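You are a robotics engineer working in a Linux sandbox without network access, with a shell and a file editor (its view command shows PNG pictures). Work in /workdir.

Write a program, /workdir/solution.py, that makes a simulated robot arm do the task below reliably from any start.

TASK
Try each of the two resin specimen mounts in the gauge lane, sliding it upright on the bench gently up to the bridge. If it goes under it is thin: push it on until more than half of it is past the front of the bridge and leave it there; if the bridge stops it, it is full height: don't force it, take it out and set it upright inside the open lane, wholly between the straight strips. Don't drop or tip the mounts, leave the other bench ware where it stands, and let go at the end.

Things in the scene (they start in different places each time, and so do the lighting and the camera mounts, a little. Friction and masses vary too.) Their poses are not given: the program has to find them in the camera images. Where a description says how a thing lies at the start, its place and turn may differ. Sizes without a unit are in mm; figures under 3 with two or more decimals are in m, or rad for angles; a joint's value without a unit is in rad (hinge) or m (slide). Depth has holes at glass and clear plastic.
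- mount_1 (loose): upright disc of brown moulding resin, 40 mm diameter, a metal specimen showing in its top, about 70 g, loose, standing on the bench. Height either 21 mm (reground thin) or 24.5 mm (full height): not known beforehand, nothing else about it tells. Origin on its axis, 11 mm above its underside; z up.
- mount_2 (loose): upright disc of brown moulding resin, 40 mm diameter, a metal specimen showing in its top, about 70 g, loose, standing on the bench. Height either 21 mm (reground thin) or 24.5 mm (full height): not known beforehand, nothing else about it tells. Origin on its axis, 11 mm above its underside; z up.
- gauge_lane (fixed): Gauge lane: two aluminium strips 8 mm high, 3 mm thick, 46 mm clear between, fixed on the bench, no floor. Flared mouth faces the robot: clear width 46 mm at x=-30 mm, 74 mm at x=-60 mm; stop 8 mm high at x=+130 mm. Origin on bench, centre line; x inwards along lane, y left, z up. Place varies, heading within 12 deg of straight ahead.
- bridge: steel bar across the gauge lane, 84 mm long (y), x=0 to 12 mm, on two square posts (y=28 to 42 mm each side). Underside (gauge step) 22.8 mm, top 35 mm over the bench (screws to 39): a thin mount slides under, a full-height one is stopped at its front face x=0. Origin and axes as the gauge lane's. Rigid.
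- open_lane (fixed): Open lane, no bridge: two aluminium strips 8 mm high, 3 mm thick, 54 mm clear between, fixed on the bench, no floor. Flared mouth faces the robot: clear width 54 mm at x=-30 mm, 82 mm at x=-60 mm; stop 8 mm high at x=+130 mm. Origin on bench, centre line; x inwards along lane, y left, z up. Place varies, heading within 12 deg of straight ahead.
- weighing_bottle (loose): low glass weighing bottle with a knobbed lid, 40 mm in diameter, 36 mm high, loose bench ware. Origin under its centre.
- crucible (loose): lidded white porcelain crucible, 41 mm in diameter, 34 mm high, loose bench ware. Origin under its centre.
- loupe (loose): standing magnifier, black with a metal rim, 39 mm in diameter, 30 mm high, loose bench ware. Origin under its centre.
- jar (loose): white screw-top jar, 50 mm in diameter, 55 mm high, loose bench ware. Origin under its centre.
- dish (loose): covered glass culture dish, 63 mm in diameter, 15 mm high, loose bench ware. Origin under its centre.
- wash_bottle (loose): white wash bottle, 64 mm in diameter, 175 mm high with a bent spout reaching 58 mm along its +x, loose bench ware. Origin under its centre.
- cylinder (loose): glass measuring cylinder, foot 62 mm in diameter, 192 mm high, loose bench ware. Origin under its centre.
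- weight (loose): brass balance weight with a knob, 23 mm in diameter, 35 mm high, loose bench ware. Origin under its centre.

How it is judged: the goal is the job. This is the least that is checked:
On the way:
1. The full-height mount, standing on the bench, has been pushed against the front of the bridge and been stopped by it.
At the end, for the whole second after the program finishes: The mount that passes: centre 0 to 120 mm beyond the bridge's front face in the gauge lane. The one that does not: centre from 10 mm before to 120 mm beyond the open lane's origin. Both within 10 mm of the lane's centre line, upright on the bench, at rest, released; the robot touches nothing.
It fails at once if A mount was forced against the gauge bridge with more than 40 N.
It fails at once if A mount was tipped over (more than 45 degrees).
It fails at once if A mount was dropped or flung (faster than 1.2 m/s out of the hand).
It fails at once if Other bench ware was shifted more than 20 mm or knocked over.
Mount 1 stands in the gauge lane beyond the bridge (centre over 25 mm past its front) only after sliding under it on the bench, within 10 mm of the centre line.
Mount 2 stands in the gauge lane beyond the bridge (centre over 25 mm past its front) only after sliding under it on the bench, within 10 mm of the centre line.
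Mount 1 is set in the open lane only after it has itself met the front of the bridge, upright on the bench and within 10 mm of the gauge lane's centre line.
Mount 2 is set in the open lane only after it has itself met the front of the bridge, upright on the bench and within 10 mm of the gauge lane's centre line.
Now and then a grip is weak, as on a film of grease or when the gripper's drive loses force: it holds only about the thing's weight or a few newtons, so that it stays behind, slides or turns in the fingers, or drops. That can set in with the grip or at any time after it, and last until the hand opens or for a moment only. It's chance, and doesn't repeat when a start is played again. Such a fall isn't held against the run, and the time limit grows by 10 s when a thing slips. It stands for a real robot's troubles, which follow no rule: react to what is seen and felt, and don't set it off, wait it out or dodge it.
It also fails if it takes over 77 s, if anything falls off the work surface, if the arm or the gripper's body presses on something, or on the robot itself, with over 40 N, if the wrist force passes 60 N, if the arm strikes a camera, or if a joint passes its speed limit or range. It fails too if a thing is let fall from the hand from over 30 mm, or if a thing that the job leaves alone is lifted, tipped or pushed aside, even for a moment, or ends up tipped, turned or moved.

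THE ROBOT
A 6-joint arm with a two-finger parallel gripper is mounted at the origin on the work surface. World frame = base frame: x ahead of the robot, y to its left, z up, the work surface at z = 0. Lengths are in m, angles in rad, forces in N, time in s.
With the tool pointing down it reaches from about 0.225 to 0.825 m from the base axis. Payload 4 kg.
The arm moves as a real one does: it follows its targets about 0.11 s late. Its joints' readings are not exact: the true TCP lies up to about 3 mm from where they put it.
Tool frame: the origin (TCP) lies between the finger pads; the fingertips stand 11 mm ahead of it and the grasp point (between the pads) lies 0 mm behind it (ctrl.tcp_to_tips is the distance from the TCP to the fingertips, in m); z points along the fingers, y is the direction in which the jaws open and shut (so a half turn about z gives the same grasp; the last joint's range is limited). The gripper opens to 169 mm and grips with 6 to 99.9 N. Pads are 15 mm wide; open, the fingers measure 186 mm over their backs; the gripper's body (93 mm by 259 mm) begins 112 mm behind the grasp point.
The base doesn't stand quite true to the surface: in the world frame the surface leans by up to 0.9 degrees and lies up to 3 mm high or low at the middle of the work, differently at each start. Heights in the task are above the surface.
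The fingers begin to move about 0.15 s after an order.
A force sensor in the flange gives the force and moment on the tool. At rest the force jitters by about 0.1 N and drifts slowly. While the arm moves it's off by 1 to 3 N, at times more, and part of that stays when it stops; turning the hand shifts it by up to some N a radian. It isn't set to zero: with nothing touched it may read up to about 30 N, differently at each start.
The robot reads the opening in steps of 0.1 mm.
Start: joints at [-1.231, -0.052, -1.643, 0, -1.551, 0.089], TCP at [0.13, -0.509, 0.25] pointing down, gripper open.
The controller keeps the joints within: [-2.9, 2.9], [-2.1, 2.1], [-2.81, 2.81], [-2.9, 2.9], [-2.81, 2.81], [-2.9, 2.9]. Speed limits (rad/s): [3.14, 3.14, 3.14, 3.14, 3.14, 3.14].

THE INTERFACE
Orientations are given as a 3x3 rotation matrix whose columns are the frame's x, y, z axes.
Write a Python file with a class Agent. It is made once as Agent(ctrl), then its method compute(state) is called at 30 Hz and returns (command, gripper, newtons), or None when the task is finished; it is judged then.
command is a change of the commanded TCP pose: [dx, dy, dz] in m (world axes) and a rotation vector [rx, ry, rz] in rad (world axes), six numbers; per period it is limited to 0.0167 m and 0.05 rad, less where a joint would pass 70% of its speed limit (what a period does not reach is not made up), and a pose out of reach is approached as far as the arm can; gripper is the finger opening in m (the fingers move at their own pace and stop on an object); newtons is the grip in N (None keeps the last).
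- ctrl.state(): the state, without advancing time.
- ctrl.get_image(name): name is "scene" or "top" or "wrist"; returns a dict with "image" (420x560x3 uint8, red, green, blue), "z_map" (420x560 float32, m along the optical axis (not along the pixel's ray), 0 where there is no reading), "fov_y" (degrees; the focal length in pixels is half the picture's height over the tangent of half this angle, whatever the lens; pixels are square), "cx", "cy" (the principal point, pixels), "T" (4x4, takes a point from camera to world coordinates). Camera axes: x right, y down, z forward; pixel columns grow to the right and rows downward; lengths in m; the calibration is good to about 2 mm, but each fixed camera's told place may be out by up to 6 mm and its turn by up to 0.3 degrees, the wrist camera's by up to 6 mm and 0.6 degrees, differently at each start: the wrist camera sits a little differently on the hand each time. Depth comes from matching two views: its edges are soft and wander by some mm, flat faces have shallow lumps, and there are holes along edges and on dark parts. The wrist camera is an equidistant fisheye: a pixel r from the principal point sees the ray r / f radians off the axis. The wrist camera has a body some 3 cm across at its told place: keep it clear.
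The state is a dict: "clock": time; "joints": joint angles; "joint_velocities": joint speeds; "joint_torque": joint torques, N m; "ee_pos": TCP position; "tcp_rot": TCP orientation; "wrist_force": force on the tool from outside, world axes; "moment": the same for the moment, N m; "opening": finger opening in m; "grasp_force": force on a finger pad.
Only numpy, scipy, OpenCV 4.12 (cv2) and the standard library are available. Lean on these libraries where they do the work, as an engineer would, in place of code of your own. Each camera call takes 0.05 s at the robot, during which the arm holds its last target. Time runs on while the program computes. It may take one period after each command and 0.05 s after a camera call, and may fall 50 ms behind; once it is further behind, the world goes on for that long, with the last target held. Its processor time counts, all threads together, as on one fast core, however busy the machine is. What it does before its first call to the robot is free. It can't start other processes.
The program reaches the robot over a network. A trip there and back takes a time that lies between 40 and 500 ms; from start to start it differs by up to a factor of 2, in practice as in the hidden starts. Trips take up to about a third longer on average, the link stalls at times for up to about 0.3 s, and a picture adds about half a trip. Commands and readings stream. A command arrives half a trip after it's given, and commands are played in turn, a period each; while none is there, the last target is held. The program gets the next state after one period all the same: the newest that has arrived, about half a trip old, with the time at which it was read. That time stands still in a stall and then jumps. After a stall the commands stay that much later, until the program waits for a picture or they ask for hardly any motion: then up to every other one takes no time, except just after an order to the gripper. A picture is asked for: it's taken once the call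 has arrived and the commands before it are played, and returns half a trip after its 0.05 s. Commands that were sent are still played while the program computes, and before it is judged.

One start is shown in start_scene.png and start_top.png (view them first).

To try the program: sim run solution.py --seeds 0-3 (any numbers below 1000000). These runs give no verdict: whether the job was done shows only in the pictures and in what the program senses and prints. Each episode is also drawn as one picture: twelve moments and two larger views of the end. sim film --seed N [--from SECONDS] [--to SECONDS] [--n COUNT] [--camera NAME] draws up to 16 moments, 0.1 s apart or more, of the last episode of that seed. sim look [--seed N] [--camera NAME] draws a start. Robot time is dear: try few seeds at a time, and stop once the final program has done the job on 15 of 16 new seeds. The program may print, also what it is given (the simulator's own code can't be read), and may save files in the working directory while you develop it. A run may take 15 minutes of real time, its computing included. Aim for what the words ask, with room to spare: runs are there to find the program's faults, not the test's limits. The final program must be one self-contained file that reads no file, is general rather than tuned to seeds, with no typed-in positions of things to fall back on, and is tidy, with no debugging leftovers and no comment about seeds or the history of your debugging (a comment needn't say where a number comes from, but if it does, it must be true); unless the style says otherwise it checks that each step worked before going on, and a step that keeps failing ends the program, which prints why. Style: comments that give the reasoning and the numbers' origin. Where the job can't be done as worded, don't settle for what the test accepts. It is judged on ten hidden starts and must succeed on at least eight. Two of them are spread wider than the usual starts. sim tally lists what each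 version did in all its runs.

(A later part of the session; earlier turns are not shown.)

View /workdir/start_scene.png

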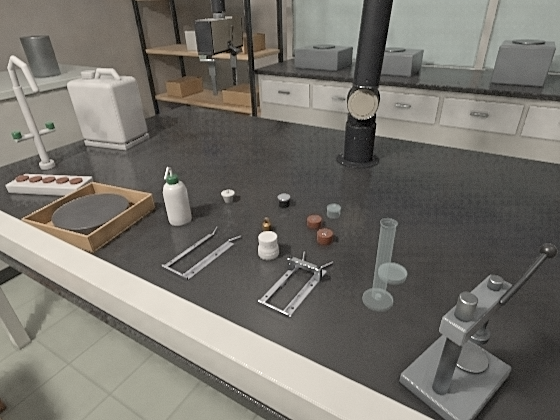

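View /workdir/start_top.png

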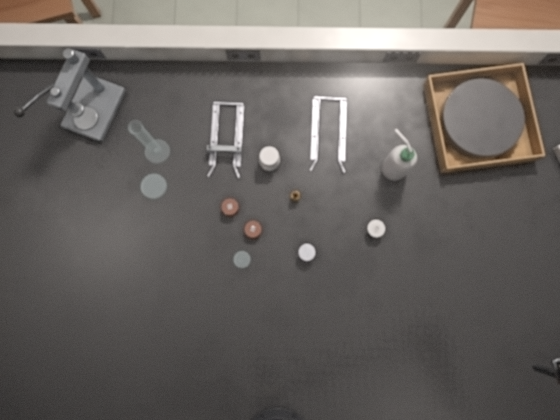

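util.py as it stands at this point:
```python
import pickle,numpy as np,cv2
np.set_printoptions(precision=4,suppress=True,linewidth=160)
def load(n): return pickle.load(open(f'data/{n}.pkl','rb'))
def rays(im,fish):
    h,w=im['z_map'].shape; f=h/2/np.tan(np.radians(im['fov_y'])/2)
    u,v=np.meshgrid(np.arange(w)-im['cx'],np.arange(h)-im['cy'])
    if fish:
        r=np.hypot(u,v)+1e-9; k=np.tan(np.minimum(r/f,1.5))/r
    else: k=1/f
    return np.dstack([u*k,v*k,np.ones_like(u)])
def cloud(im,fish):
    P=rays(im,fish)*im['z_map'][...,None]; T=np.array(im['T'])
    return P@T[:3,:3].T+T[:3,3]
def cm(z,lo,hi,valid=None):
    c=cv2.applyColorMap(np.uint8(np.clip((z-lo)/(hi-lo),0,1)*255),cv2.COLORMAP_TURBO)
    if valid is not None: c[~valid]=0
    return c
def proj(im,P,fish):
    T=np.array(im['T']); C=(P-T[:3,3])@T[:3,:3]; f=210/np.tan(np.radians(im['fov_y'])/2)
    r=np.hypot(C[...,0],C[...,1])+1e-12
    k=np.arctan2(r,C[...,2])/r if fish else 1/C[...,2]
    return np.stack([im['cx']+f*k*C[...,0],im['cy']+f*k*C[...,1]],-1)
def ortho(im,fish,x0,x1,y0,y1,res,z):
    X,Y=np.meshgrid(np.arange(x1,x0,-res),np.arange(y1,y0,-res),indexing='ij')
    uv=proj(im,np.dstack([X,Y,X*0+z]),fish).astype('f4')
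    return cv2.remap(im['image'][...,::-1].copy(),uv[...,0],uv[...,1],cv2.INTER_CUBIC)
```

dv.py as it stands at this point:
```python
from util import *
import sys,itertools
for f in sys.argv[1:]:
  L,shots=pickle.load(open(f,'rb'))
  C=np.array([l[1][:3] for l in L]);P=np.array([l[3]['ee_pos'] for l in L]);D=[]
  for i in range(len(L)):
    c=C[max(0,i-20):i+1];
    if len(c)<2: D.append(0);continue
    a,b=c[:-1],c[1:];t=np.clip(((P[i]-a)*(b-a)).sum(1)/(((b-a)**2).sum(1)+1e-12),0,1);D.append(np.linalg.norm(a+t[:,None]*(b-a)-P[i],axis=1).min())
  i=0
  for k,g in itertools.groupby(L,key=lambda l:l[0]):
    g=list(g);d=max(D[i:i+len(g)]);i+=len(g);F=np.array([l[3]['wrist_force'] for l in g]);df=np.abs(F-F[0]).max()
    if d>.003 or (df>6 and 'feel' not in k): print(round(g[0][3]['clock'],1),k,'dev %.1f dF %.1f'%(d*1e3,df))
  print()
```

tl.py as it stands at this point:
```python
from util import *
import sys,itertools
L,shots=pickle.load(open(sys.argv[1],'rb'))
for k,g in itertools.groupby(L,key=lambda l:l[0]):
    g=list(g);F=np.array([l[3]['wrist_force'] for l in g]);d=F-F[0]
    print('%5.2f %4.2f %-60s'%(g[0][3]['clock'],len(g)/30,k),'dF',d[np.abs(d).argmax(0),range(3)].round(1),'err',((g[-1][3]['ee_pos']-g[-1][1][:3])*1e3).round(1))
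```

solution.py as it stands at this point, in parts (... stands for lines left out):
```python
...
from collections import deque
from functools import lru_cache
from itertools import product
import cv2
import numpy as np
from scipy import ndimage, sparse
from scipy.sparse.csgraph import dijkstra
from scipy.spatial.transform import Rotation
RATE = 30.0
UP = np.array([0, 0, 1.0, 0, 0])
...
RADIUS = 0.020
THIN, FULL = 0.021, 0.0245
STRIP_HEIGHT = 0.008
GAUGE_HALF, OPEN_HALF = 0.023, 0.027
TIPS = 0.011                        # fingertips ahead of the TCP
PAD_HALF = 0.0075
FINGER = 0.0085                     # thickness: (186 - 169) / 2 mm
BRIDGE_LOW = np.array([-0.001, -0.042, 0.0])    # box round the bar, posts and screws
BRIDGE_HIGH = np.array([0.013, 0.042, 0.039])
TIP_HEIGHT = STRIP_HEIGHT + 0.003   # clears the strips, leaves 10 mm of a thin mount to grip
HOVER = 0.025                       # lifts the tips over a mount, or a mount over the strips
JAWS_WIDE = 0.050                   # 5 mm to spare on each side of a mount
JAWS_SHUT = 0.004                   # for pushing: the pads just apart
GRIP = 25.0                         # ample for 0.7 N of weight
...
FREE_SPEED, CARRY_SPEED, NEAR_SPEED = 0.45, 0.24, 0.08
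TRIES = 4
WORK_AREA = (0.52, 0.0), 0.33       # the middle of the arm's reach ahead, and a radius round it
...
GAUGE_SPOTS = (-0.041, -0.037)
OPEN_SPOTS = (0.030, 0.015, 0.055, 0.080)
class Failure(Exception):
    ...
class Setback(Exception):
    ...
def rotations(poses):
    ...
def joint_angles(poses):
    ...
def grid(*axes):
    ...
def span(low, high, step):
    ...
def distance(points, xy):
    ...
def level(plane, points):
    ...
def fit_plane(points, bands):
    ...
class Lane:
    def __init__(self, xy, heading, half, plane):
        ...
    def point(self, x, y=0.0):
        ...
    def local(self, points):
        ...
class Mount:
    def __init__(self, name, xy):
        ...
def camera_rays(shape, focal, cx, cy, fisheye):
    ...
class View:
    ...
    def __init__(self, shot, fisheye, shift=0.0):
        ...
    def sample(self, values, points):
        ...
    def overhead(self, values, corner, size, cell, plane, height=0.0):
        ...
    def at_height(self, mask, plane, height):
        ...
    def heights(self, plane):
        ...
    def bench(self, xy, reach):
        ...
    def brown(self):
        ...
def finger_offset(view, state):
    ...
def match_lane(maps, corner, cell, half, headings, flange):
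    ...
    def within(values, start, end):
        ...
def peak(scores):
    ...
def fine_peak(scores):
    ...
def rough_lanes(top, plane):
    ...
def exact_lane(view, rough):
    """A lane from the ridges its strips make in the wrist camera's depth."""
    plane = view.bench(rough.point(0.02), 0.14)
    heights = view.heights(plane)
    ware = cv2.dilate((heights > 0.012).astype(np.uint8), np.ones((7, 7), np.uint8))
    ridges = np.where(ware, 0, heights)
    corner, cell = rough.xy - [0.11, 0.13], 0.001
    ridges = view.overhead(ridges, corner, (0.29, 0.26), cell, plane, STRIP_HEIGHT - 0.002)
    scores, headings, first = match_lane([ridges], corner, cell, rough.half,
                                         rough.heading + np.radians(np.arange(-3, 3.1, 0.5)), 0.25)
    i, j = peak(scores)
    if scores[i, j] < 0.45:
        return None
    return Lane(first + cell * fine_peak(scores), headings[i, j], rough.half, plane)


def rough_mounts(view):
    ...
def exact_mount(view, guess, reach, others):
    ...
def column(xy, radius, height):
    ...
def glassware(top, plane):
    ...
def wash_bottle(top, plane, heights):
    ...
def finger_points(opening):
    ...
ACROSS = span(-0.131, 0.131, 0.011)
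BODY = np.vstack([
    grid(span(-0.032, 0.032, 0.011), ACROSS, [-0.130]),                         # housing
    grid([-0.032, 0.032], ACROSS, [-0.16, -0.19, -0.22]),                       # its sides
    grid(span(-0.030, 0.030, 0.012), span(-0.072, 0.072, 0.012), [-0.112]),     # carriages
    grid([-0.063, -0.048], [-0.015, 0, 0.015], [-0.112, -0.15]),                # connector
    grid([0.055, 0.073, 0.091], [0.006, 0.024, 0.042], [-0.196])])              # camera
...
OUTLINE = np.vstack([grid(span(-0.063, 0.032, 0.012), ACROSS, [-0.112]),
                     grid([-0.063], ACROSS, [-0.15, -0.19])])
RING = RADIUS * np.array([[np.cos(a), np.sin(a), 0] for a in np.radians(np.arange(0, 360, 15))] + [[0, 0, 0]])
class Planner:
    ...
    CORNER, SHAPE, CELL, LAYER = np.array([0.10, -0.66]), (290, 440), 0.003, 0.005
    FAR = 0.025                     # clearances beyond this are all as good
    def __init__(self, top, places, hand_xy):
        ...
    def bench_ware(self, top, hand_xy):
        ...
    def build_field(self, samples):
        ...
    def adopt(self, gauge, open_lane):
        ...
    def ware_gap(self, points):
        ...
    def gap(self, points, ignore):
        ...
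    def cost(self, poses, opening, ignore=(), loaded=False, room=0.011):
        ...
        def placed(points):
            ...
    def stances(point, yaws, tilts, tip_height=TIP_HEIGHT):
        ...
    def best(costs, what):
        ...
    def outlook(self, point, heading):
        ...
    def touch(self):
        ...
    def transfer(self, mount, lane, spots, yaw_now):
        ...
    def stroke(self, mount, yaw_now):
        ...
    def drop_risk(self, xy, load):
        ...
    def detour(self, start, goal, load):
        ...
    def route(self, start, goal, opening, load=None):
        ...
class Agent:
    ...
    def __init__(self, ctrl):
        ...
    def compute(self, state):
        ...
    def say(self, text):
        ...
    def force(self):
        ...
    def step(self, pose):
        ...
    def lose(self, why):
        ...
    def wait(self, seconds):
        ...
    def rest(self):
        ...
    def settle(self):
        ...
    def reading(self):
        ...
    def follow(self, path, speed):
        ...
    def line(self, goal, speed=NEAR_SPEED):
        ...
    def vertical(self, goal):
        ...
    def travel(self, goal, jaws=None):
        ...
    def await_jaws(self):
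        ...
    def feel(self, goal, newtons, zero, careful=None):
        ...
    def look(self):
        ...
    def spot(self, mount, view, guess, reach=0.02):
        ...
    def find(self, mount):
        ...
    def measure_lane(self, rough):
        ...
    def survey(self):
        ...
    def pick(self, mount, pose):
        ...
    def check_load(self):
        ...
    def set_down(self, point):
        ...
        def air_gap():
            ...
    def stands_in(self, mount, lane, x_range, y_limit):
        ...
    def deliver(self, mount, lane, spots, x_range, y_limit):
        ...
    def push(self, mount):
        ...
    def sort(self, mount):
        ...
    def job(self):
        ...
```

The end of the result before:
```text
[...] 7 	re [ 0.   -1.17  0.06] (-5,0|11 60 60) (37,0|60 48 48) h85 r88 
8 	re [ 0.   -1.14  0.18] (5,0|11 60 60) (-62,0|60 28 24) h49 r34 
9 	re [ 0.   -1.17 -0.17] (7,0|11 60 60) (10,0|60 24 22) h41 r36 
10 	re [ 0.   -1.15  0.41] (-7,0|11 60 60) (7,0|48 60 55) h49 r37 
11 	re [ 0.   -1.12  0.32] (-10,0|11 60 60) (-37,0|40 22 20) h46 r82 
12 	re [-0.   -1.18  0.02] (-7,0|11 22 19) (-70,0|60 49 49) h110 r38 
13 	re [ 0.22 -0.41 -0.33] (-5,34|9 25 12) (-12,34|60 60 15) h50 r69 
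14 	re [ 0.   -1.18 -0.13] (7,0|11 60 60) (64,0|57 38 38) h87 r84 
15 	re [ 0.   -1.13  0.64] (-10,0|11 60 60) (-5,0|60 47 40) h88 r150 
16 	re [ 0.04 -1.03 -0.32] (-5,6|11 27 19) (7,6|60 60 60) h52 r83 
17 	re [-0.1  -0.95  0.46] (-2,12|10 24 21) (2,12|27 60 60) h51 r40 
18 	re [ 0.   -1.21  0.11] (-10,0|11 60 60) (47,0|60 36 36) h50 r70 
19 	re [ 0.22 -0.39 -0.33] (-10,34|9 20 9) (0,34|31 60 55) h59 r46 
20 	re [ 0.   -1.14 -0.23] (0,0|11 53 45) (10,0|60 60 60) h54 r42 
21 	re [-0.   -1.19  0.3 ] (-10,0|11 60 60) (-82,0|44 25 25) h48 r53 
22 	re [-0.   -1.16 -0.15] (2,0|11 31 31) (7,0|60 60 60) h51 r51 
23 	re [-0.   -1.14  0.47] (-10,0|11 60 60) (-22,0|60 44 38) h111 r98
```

```bash
cd /workdir; sed -i 's/np.arange(-3, 3.1, 0.5)/np.arange(-4, 4.1, 0.5)/' solution.py; cat solution.py wrap.txt > dev.py
cat > df.py <<'E'
from util import *
import re,sys
t=open(sys.argv[1]).read();o=[]
for s,f in re.findall(r'seed (\d+): .*?(data/r_\S+pkl)',t,re.S):
    L,sh=pickle.load(open(f,'rb'));a,b=[x['image'][130:340,130:460,::-1] for x in sh[-1]]
    d=np.uint8(np.clip(3*np.abs(cv2.blur(a,(2,2)).astype(int)-cv2.blur(b,(2,2))),0,255))
    r=cv2.resize(np.hstack([a,b,d]),None,fx=1.8,fy=1.8);cv2.putText(r,s,(5,20),0,.7,(0,255,255),2);o.append(r)
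cv2.imwrite('m.png',np.vstack(o))
E
sim run dev.py --seeds 100-103 > a.txt; grep -v ' see ' a.txt; python3 df.py a.txt; python3 dv.py $(grep -o 'data/r_.*pkl' a.txt) | awk '$4>4 || $6>7 || NF==0'
```

View /workdir/m.png

```text
seed 100: ran (67.57 s, 1.15 s of it while the program computed)
  peaks (forces smoothed over 0.04 s; joint_speed as a share of its limit): {'wrist_N': 15.79, 'joint_speed': 0.54}
  printed:
     10.2 s  lanes measured; wrist camera corrected by [5.  0.3 1. ] mm
     29.2 s  first mount: pushed to x = 12.6, y = 0.1 mm with 0.4 N at the end
     29.2 s  first mount is thin and stays under the bridge
     50.8 s  second mount: pushed to x = -20.1, y = 1.3 mm with 11.5 N at the end
     64.7 s  second mount is full height and stands in the open lane at x = 31.8, y = -1.3 mm
     64.7 s  done
    data/r_1799218368.634.pkl
seed 101: ran (65.4 s, 1.15 s of it while the program computed)
  peaks (forces smoothed over 0.04 s; joint_speed as a share of its limit): {'wrist_N': 15.67, 'joint_speed': 0.48}
  printed:
      9.7 s  lanes measured; wrist camera corrected by [ 4.1 -0.6  2.8] mm
     27.6 s  first mount: pushed to x = 13.2, y = 1.2 mm with 0.3 N at the end
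     27.6 s  first mount is thin and stays under the bridge
     47.4 s  second mount: pushed to x = -20.6, y = 0.4 mm with 10.2 N at the end
     62.7 s  second mount is full height and stands in the open lane at x = 31.4, y = 0.3 mm
     62.7 s  done
    data/r_1799218362.760.pkl
seed 102: ran (62.52 s, 1.13 s of it while the program computed)
  peaks (forces smoothed over 0.04 s; joint_speed as a share of its limit): {'wrist_N': 13.04, 'joint_speed': 0.34}
  printed:
     10.3 s  lanes measured; wrist camera corrected by [-1.1  0.4 -4.6] mm
     28.6 s  first mount: pushed to x = 13.5, y = 0.0 mm with 0.5 N at the end
     28.6 s  first mount is thin and stays under the bridge
     46.8 s  second mount: pushed to x = -19.0, y = 0.0 mm with 11.3 N at the end
     59.7 s  second mount is full height and stands in the open lane at x = 31.0, y = -0.7 mm
     59.7 s  done
    data/r_1799218365.791.pkl
seed 103: ran (63.86 s, 1.27 s of it while the program computed)
  peaks (forces smoothed over 0.04 s; joint_speed as a share of its limit): {'wrist_N': 16.91, 'joint_speed': 0.39}
  printed:
     10.3 s  lanes measured; wrist camera corrected by [ 3.7 -2.7  0.4] mm
     29.5 s  first mount: pushed to x = 13.9, y = 0.3 mm with 0.2 N at the end
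     29.5 s  first mount is thin and stays under the bridge
     48.7 s  second mount: pushed to x = -18.7, y = 0.1 mm with 11.1 N at the end
     61.1 s  second mount is full height and stands in the open lane at x = 30.1, y = 0.3 mm
     61.1 s  done
    data/r_1799218360.226.pkl
seed 100 drawn, picture: /workdir/pics/film_32_100.png
seed 101 drawn, picture: /workdir/pics/film_32_101.png
seed 102 drawn, picture: /workdir/pics/film_32_102.png
seed 103 drawn, picture: /workdir/pics/film_32_103.png
4 run
10.2 sort/deliver/pick/travel/vertical/line/follow dev 3.1 dF 17.2
19.4 sort/deliver/set_down/await_jaws dev 1.1 dF 12.3
42.7 sort/deliver/set_down/await_jaws dev 1.2 dF 14.9
54.0 sort/deliver/pick/travel/vertical/line/follow dev 4.5 dF 1.2
63.8 sort/deliver/set_down/await_jaws dev 2.3 dF 13.6

9.7 sort/deliver/pick/travel/vertical/line/follow dev 4.4 dF 16.4
19.3 sort/deliver/set_down/await_jaws dev 1.0 dF 11.9
28.5 sort/deliver/pick/travel/follow dev 2.4 dF 9.0
40.3 sort/deliver/set_down/await_jaws dev 0.5 dF 11.5
61.9 sort/deliver/set_down/await_jaws dev 2.3 dF 8.6

10.3 sort/deliver/pick/travel/vertical/line/follow dev 3.3 dF 13.0
11.3 sort/deliver/pick/travel/follow dev 2.9 dF 9.3
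21.0 sort/deliver/set_down/await_jaws dev 1.8 dF 13.4
40.5 sort/deliver/set_down/await_jaws dev 2.0 dF 11.7
59.0 sort/deliver/set_down/await_jaws dev 0.9 dF 11.0

6.0 survey/measure_lane/travel/settle/rest dev 1.1 dF 15.1
10.3 sort/deliver/pick/travel/vertical/line/follow dev 4.2 dF 13.1
16.3 sort/deliver/travel/follow dev 3.7 dF 11.9
22.2 sort/deliver/set_down/await_jaws dev 0.6 dF 11.7
42.0 sort/deliver/set_down/await_jaws dev 0.3 dF 11.7
47.9 sort/push/line/follow dev 4.2 dF 9.6
50.3 sort/deliver/pick/travel/await_jaws dev 4.2 dF 3.4
50.5 sort/deliver/pick/travel/vertical/line/follow dev 4.1 dF 0.9
54.8 sort/deliver/travel/follow dev 4.6 dF 3.9
60.3 sort/deliver/set_down/await_jaws dev 0.4 dF 8.7
```

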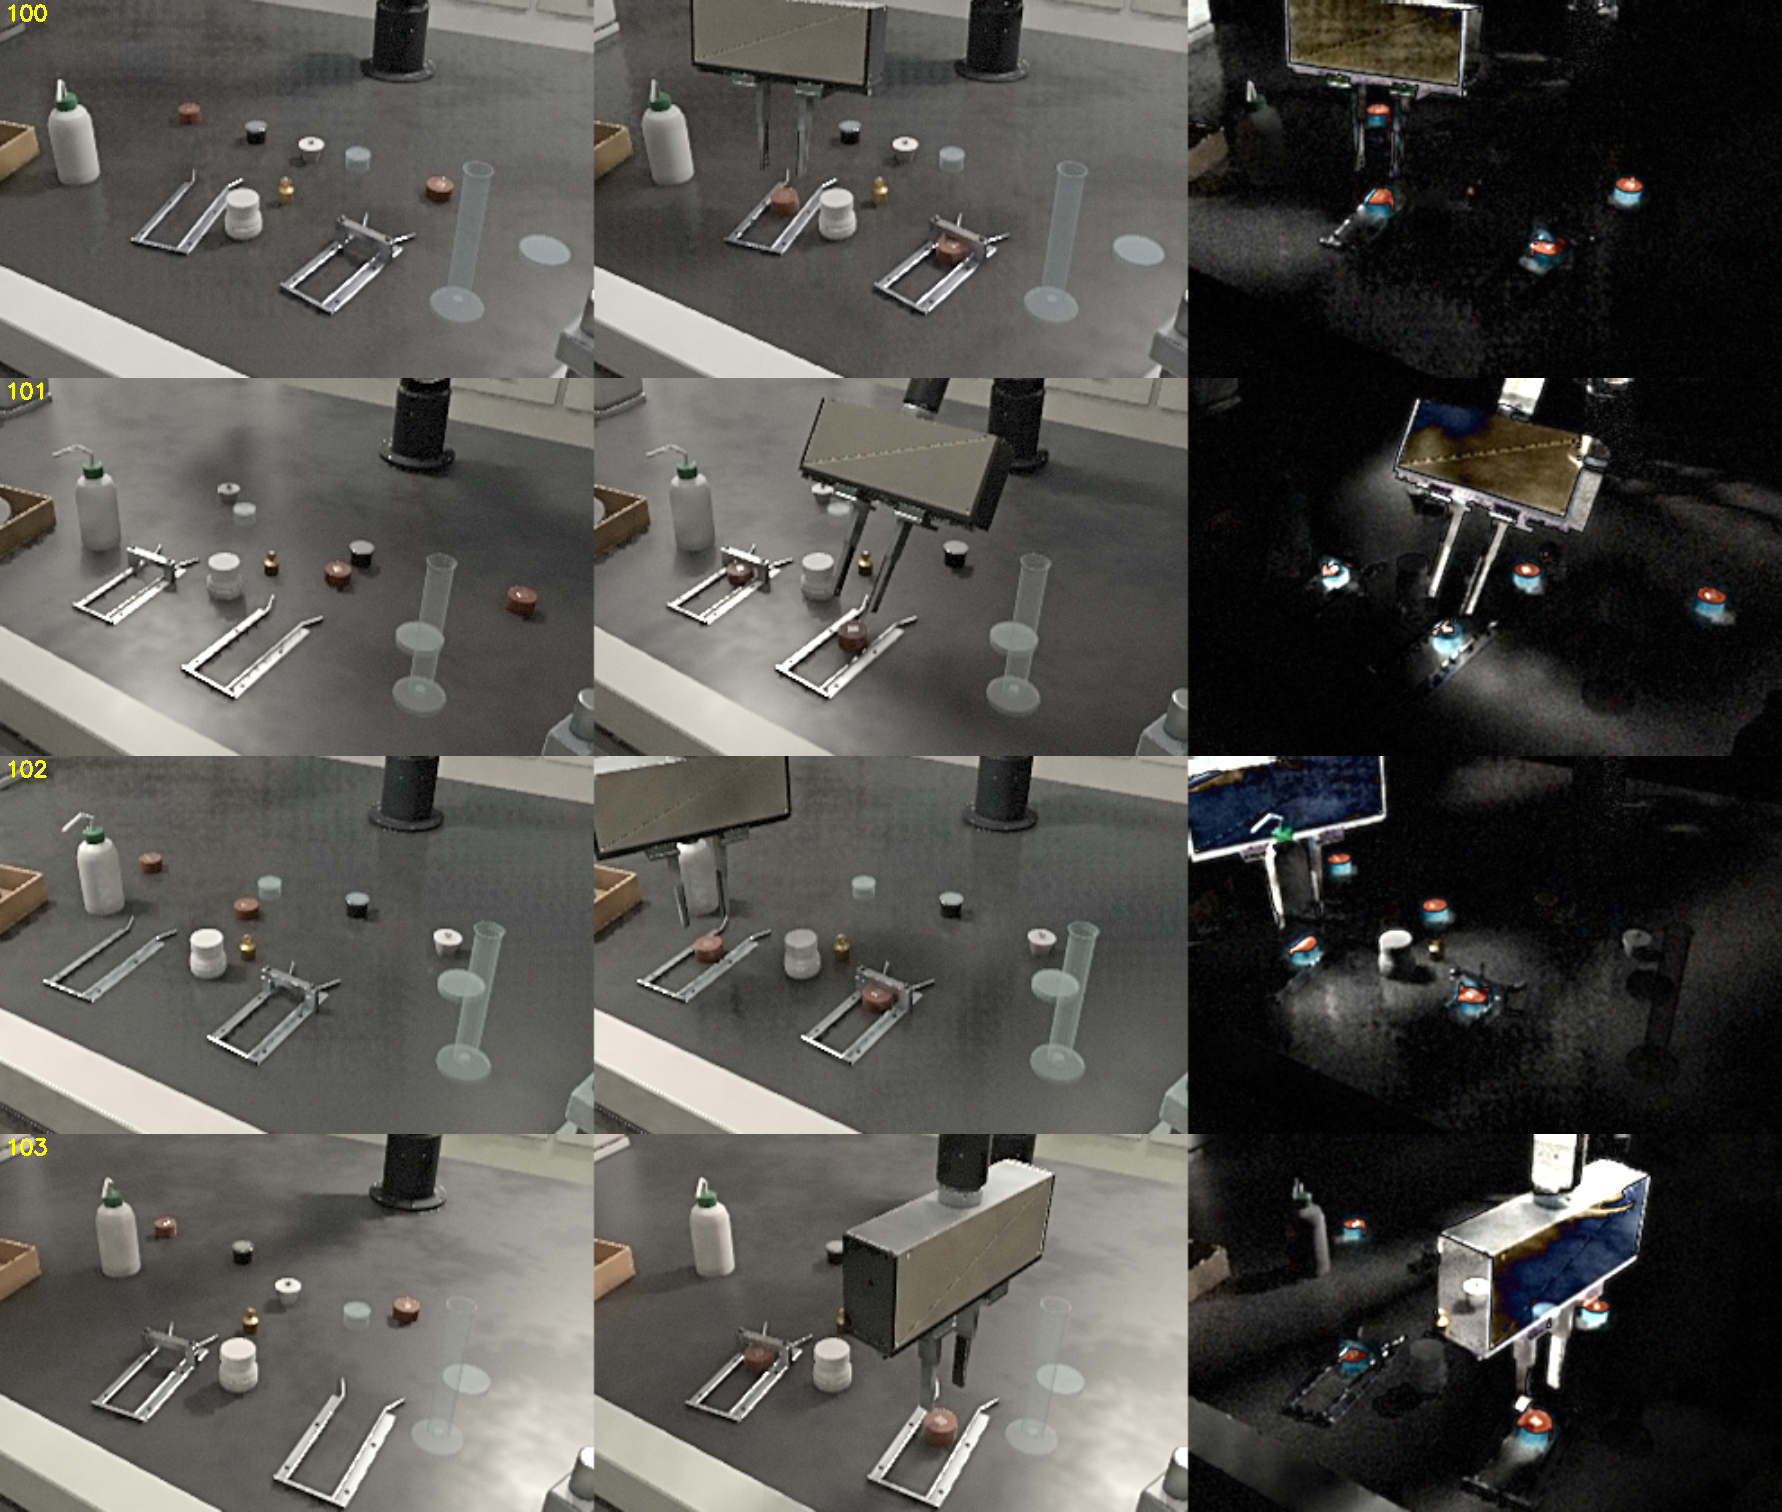

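```bash
cd /workdir; python3 tl.py data/r_1799218368.634.pkl | cut -c1-75,95-; grep ' see ' a.txt | head -19
```

```text
 0.00 0.83 survey/await_jaws                                            dF r [ 0. -0.  0.]
 1.65 2.97 survey/measure_lane/travel/follow                            dF r [-17.4 -22.3   4.8]
 4.63 0.43 survey/measure_lane/travel/settle/rest                       dF r [-1.5 -1.1  0.3]
 5.06 1.10 survey/measure_lane/travel/follow                            dF -0.2 37.1 -0.2]
 6.47 0.33 survey/measure_lane/travel/settle/rest                       dF r [ 0.5 -1.4 -0.1]
 6.81 0.53 survey/travel/follow                                         dF r [-18.8  -5.9  21.2]
 7.66 0.53 survey/travel/vertical/line/follow                           dF r [ 2.3  2.3 14.9]
 8.18 0.37 survey/travel/settle/rest                                    dF r [0.1 1.2 0.2]
 8.56 1.40 survey/feel                                                  dF r [-0.1  0.4  2.9]
 9.95 0.23 survey/feel/rest                                             dF r [-0.   0.4  2.8]
10.19 0.77 sort/deliver/pick/travel/vertical/line/follow                dF  err [ -0.6  -0.1 -16.8]
11.07 1.27 sort/deliver/pick/travel/follow                              dF r [ 20.3 -34.2   1.6]
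12.32 0.37 sort/deliver/pick/travel/vertical/line/follow                dF r [ 0.3  1.4 16.3]
12.70 0.37 sort/deliver/pick/travel/settle/rest                         dF r [-0.4  0.6  0.1]
13.07 0.67 sort/deliver/pick/line/follow                                dF r [ 0.7 -0.3 12. ]
13.95 0.33 sort/deliver/pick/settle/rest                                dF r [ 0.3 -0.6 -0.2]
14.28 0.47 sort/deliver/pick                                            dF r [0. 0. 0.]
14.75 0.10 sort/deliver/pick/wait                                       dF 0. 0. 0.]
14.82 0.50 sort/deliver/pick/line/follow                                dF r [ -2.2  -1.4 -16. ]
15.35 0.33 sort/deliver/pick/settle/rest                                dF -0.2 -0.1 -0.3]
15.67 0.90 sort/deliver/travel/follow                                   dF r [-25.6   7.7   1.1]
16.80 0.33 sort/deliver/travel/settle/rest                              dF r [ 0.7 -0.6  0.4]
17.13 0.60 sort/deliver/set_down/line/follow                            dF r [ 1.8  2.9 14.9]
17.95 0.33 sort/deliver/set_down/settle/rest                            dF r [-0.3  0.9  0.1]
18.29 0.73 sort/deliver/set_down/feel                                   dF r [-0.1  0.3  2.9]
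19.02 0.23 sort/deliver/set_down/feel/rest                              dF r [0.7 0.5 2.8]
19.26 0.17 sort/deliver/set_down/line/follow                            dF r [ 1.   0.5 -0. ]
19.42 0.40 sort/deliver/set_down/await_jaws                             dF  err [ 0.4  0.2 -0.6]
20.03 0.23 sort/deliver/set_down/settle/rest                            dF r [-0.1  0.  -0.7]
20.28 0.97 sort/push/travel/vertical/line/follow                        dF r [  0.2   0.1 -14.2]
21.46 1.77 sort/push/travel/follow                                      dF r [ 3.4 -1.1  2.6]
23.23 0.93 sort/push/travel/vertical/line/follow                        dF r [-0.3 -0.2 17. ]
24.18 0.37 sort/push/travel/settle/rest                                 dF r [ 0.  -0.   0.6]
24.54 0.17 sort/push/line/follow                                        dF r [0.1 0.  0.6]
24.71 3.33 sort/push/feel                                               dF r [-7.3  1.2 -0. ]
28.02 0.40 sort/push/feel/rest                                          dF r [-0.  -0.4 -0.1]
28.44 0.20 sort/push/line/follow                                        dF r [ 5.7 -1.2 -0.1]
28.63 0.60 sort/push/settle/rest                                        dF r [-0.4  0.9 -0.1]
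29.24 0.67 sort/deliver/pick/travel/vertical/line/follow                dF r [ -0.4  -0.3 -16.1]
30.23 2.27 sort/deliver/pick/travel/follow                              dF r [ 5.6 14.3  0.8]
32.49 0.37 sort/deliver/pick/travel/vertical/line/follow                dF r [ 0.5 -2.2 16.3]
32.85 0.40 sort/deliver/pick/travel/settle/rest                         dF r [ 0.2 -1.3  0.4]
33.25 0.70 sort/deliver/pick/line/follow                                dF  0.8  0.7 12.4]
34.16 0.33 sort/deliver/pick/settle/rest                                dF r [-0.1 -0.  -0.2]
34.50 0.47 sort/deliver/pick                                            dF r [ 0.   0.1 -0.1]
34.97 0.10 sort/deliver/pick/wait                                       dF r [ 0.   0.1 -0.1]
35.04 0.50 sort/deliver/pick/line/follow                                dF r [ -2.5   1.4 -18.8]
35.57 0.37 sort/deliver/pick/settle/rest                                dF  0.   0.5 -0.4]
35.93 0.17 sort/deliver/travel/vertical/line/follow                     dF r [ 0.1 -0.1 -0.4]
36.32 3.30 sort/deliver/travel/follow                                   dF r [-25.4 -10.7   0.2]
39.63 0.50 sort/deliver/travel/settle/rest                              dF r [0.1 0.3 0.2]
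40.12 0.60 sort/deliver/set_down/line/follow                            dF  1.6  0.2 19.5]
40.96 0.43 sort/deliver/set_down/settle/rest                            dF r [ 0.3 -0.3  0.2]
41.39 0.77 sort/deliver/set_down/feel                                   dF r [ 0.1 -0.4  2.9]
42.16 0.37 sort/deliver/set_down/feel/rest                              dF r [1.1 0.  2.8]
42.50 0.17 sort/deliver/set_down/line/follow                            dF r [1.2 0.  0. ]
42.69 0.37 sort/deliver/set_down/await_jaws                             dF  err [ 0.6 -0.2 -0.7]
43.28 0.57 sort/deliver/set_down/settle/rest                            dF r [-0.4 -0.2 -0.8]
43.85 0.67 sort/push/travel/vertical/line/follow                        dF r [ -0.6  -0.2 -18.6]
44.73 1.77 sort/push/travel/follow                                      dF r [ 4.1 -0.2  2.7]
46.51 0.67 sort/push/travel/vertical/line/follow                        dF r [ 0.6 -0.1 18.6]
47.16 0.37 sort/push/travel/settle/rest                                 dF r [ 0.3 -0.   0.7]
47.54 0.17 sort/push/line/follow                                        dF r [0.3 0.  0.7]
47.70 1.77 sort/push/feel                                               dF r [-4.1  0.6 -0.2]
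49.48 0.27 sort/push/feel/rest                                          dF r [-3.9  0.5 -0.2]
49.73 0.30 sort/push/wait                                               dF r [-3.9  0.5 -0.2]
50.03 0.33 sort/push/line/follow                                        dF r [ 5.7 -1.3 -0.1]
50.37 0.43 sort/push/settle/rest                                        dF r [ 0.7 -0.5 -0.1]
50.78 0.67 sort/deliver/pick/travel/vertical/line/follow                dF r [ -0.8   0.3 -14.7]
52.19 1.80 sort/deliver/pick/travel/follow                              dF r [-2.3  1.2  2.2]
53.99 0.33 sort/deliver/pick/travel/vertical/line/follow                dF r [ 0.8  1.7 19.9]
54.33 0.93 sort/deliver/pick/travel/settle/rest                         dF r [-0.6  0.5  0. ]
55.24 0.67 sort/deliver/pick/line/follow                                dF  0.5  0.8 13.4]
56.14 0.33 sort/deliver/pick/settle/rest                                dF r [-0. -0. -0.]
56.48 0.47 sort/deliver/pick                                            dF r [ 0. -0.  0.]
56.95 0.10 sort/deliver/pick/wait                                       dF  0. -0. -0.]
57.05 0.63 sort/deliver/pick/line/follow                                dF r [ -2.   -1.8 -16.3]
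57.68 0.33 sort/deliver/pick/settle/rest                                dF r [-0.2 -0.1 -0.2]
58.01 2.77 sort/deliver/travel/follow                                   dF r [-15.6  -2.8   0.3]
61.01 0.40 sort/deliver/travel/settle/rest                              dF r [-0.1  0.   0.1]
61.41 0.60 sort/deliver/set_down/line/follow                            dF  2.2  0.8 16.1]
62.25 0.33 sort/deliver/set_down/settle/rest                            dF r [0.4 0.2 0.3]
62.57 0.77 sort/deliver/set_down/feel                                   dF r [ 0.4 -0.1  3.2]
63.34 0.30 sort/deliver/set_down/feel/rest                              dF r [ 2.2 -0.3  3.1]
63.65 0.17 sort/deliver/set_down/line/follow                            dF  2.3 -0.3  0. ]
63.80 0.40 sort/deliver/set_down/await_jaws                             dF  err [ 0.5 -0.  -0.9]
64.44 0.23 sort/deliver/set_down/settle/rest                            dF r [-0.2 -0.  -1. ]
64.68 0.73 vertical/line/follow                                         dF r [ -0.    0.1 -13.3]
65.64 0.33 rest                                                         dF  0.  -0.1  0.7]
65.98 0.03                                                              dF   -0.   0.7]
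     13.1 s     see fir d=[0.5 0.5] tool=[ 0.9 -0.  25. ] lean=0.6 h=None lane=[-176.2   13.2] pose=[-10.  -0.] op=0.0500 gf=0.0
     15.7 s     see fir d=[-0.1  0. ] tool=[-0.6 -0.5  0.7] lean=0.8 h=21.0 lane=[-176.4   13.1] pose=[-10.   0.] op=0.0392 gf=25.0
     17.1 s     see fir d=[-1.5 -0.4] tool=[-1.9  0.1  0.8] lean=1.0 h=21.0 lane=[-42.3  -0.6] pose=[-11.   0.] op=0.0392 gf=25.0
     19.4 s     see fir d=[ 1.5 -0. ] tool=[-0.5 -0.1  0.7] lean=0.8 h=21.0 lane=[-38.7   1. ] pose=[-11.   0.] op=0.0392 gf=25.0
     20.3 s     see fir d=[-0.3 -0.2] tool=[ 0.3 -0.6  0.1] lean=0.9 h=21.0 lane=[-39.    0.7] pose=[-11.   0.] op=0.0500 gf=0.0
     29.2 s     see fir d=[-0.9  0.3] tool=[  0.7 -36.2   1.2] lean=0.9 h=21.0 lane=[12.6  0.1] pose=[-100.    0.] op=0.0040 gf=0.0
     33.2 s     see sec d=[0.4 2.4] tool=[-0.5 -3.6 23. ] lean=0.5 h=None lane=[-117.1 -464.2] pose=[-11.  -0.] op=0.0500 gf=0.0
     35.9 s     see sec d=[0.4 0.2] tool=[ 0.4 -0.3 -2.8] lean=0.9 h=24.5 lane=[-116.9 -463.5] pose=[-10.  -0.] op=0.0393 gf=25.0
     40.1 s     see sec d=[-1.3 -0.7] tool=[-0.8  0.6 -2.8] lean=0.9 h=24.5 lane=[-41.7  -0.4] pose=[-10.   0.] op=0.0393 gf=25.0
     42.7 s     see sec d=[1.  0.8] tool=[ 0.1 -0.4 -2.8] lean=0.8 h=24.5 lane=[-38.9   1.2] pose=[-10.   0.] op=0.0393 gf=25.0
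     43.9 s     see sec d=[ 0.1 -0.2] tool=[ 1.8 -0.7 -3.6] lean=0.8 h=24.5 lane=[-38.8   1. ] pose=[-10.  -0.] op=0.0500 gf=0.0
     50.8 s     see sec d=[-0.7  1.4] tool=[ 1.6 34.8 -2.4] lean=0.9 h=24.5 lane=[-20.1   1.3] pose=[79. -0.] op=0.0040 gf=0.0
     55.2 s     see sec d=[ 0.7 -0.7] tool=[-2.1  1.  23.3] lean=0.8 h=24.5 lane=[-19.3   0.7] pose=[-10.  12.] op=0.0500 gf=0.0
     58.0 s     see sec d=[-0.4  0.4] tool=[ 0.9 -0.3 -1. ] lean=1.1 h=24.5 lane=[-24.    0.8] pose=[-10.  12.] op=0.0393 gf=25.0
     61.4 s     see sec d=[0.3 0.4] tool=[ 1.2 -0.7 -0.9] lean=0.8 h=24.5 lane=[  79.6 -248.5] pose=[10. 12.] op=0.0393 gf=25.0
     63.8 s     see sec d=[ 0.  -0.3] tool=[ 1.2 -0.4 -1. ] lean=1.0 h=24.5 lane=[  82.6 -249.2] pose=[10. 12.] op=0.0393 gf=25.0
     64.7 s     see sec d=[-0.3 -0.4] tool=[ 3.5  0.6 -1.5] lean=0.7 h=24.5 lane=[  82.3 -249.7] pose=[ 9. 12.] op=0.0500 gf=0.0
     12.2 s     see fir d=[ 0.4 -1.9] tool=[ 1.   1.6 24.1] lean=0.4 h=None lane=[-128.1  248. ] pose=[-27.   0.] op=0.0500 gf=0.0
     14.6 s     see fir d=[-0.4 -0. ] tool=[0.3 0.  0.7] lean=0.5 h=21.0 lane=[-128.3  247.7] pose=[-27.   0.] op=0.0392 gf=25.0
```

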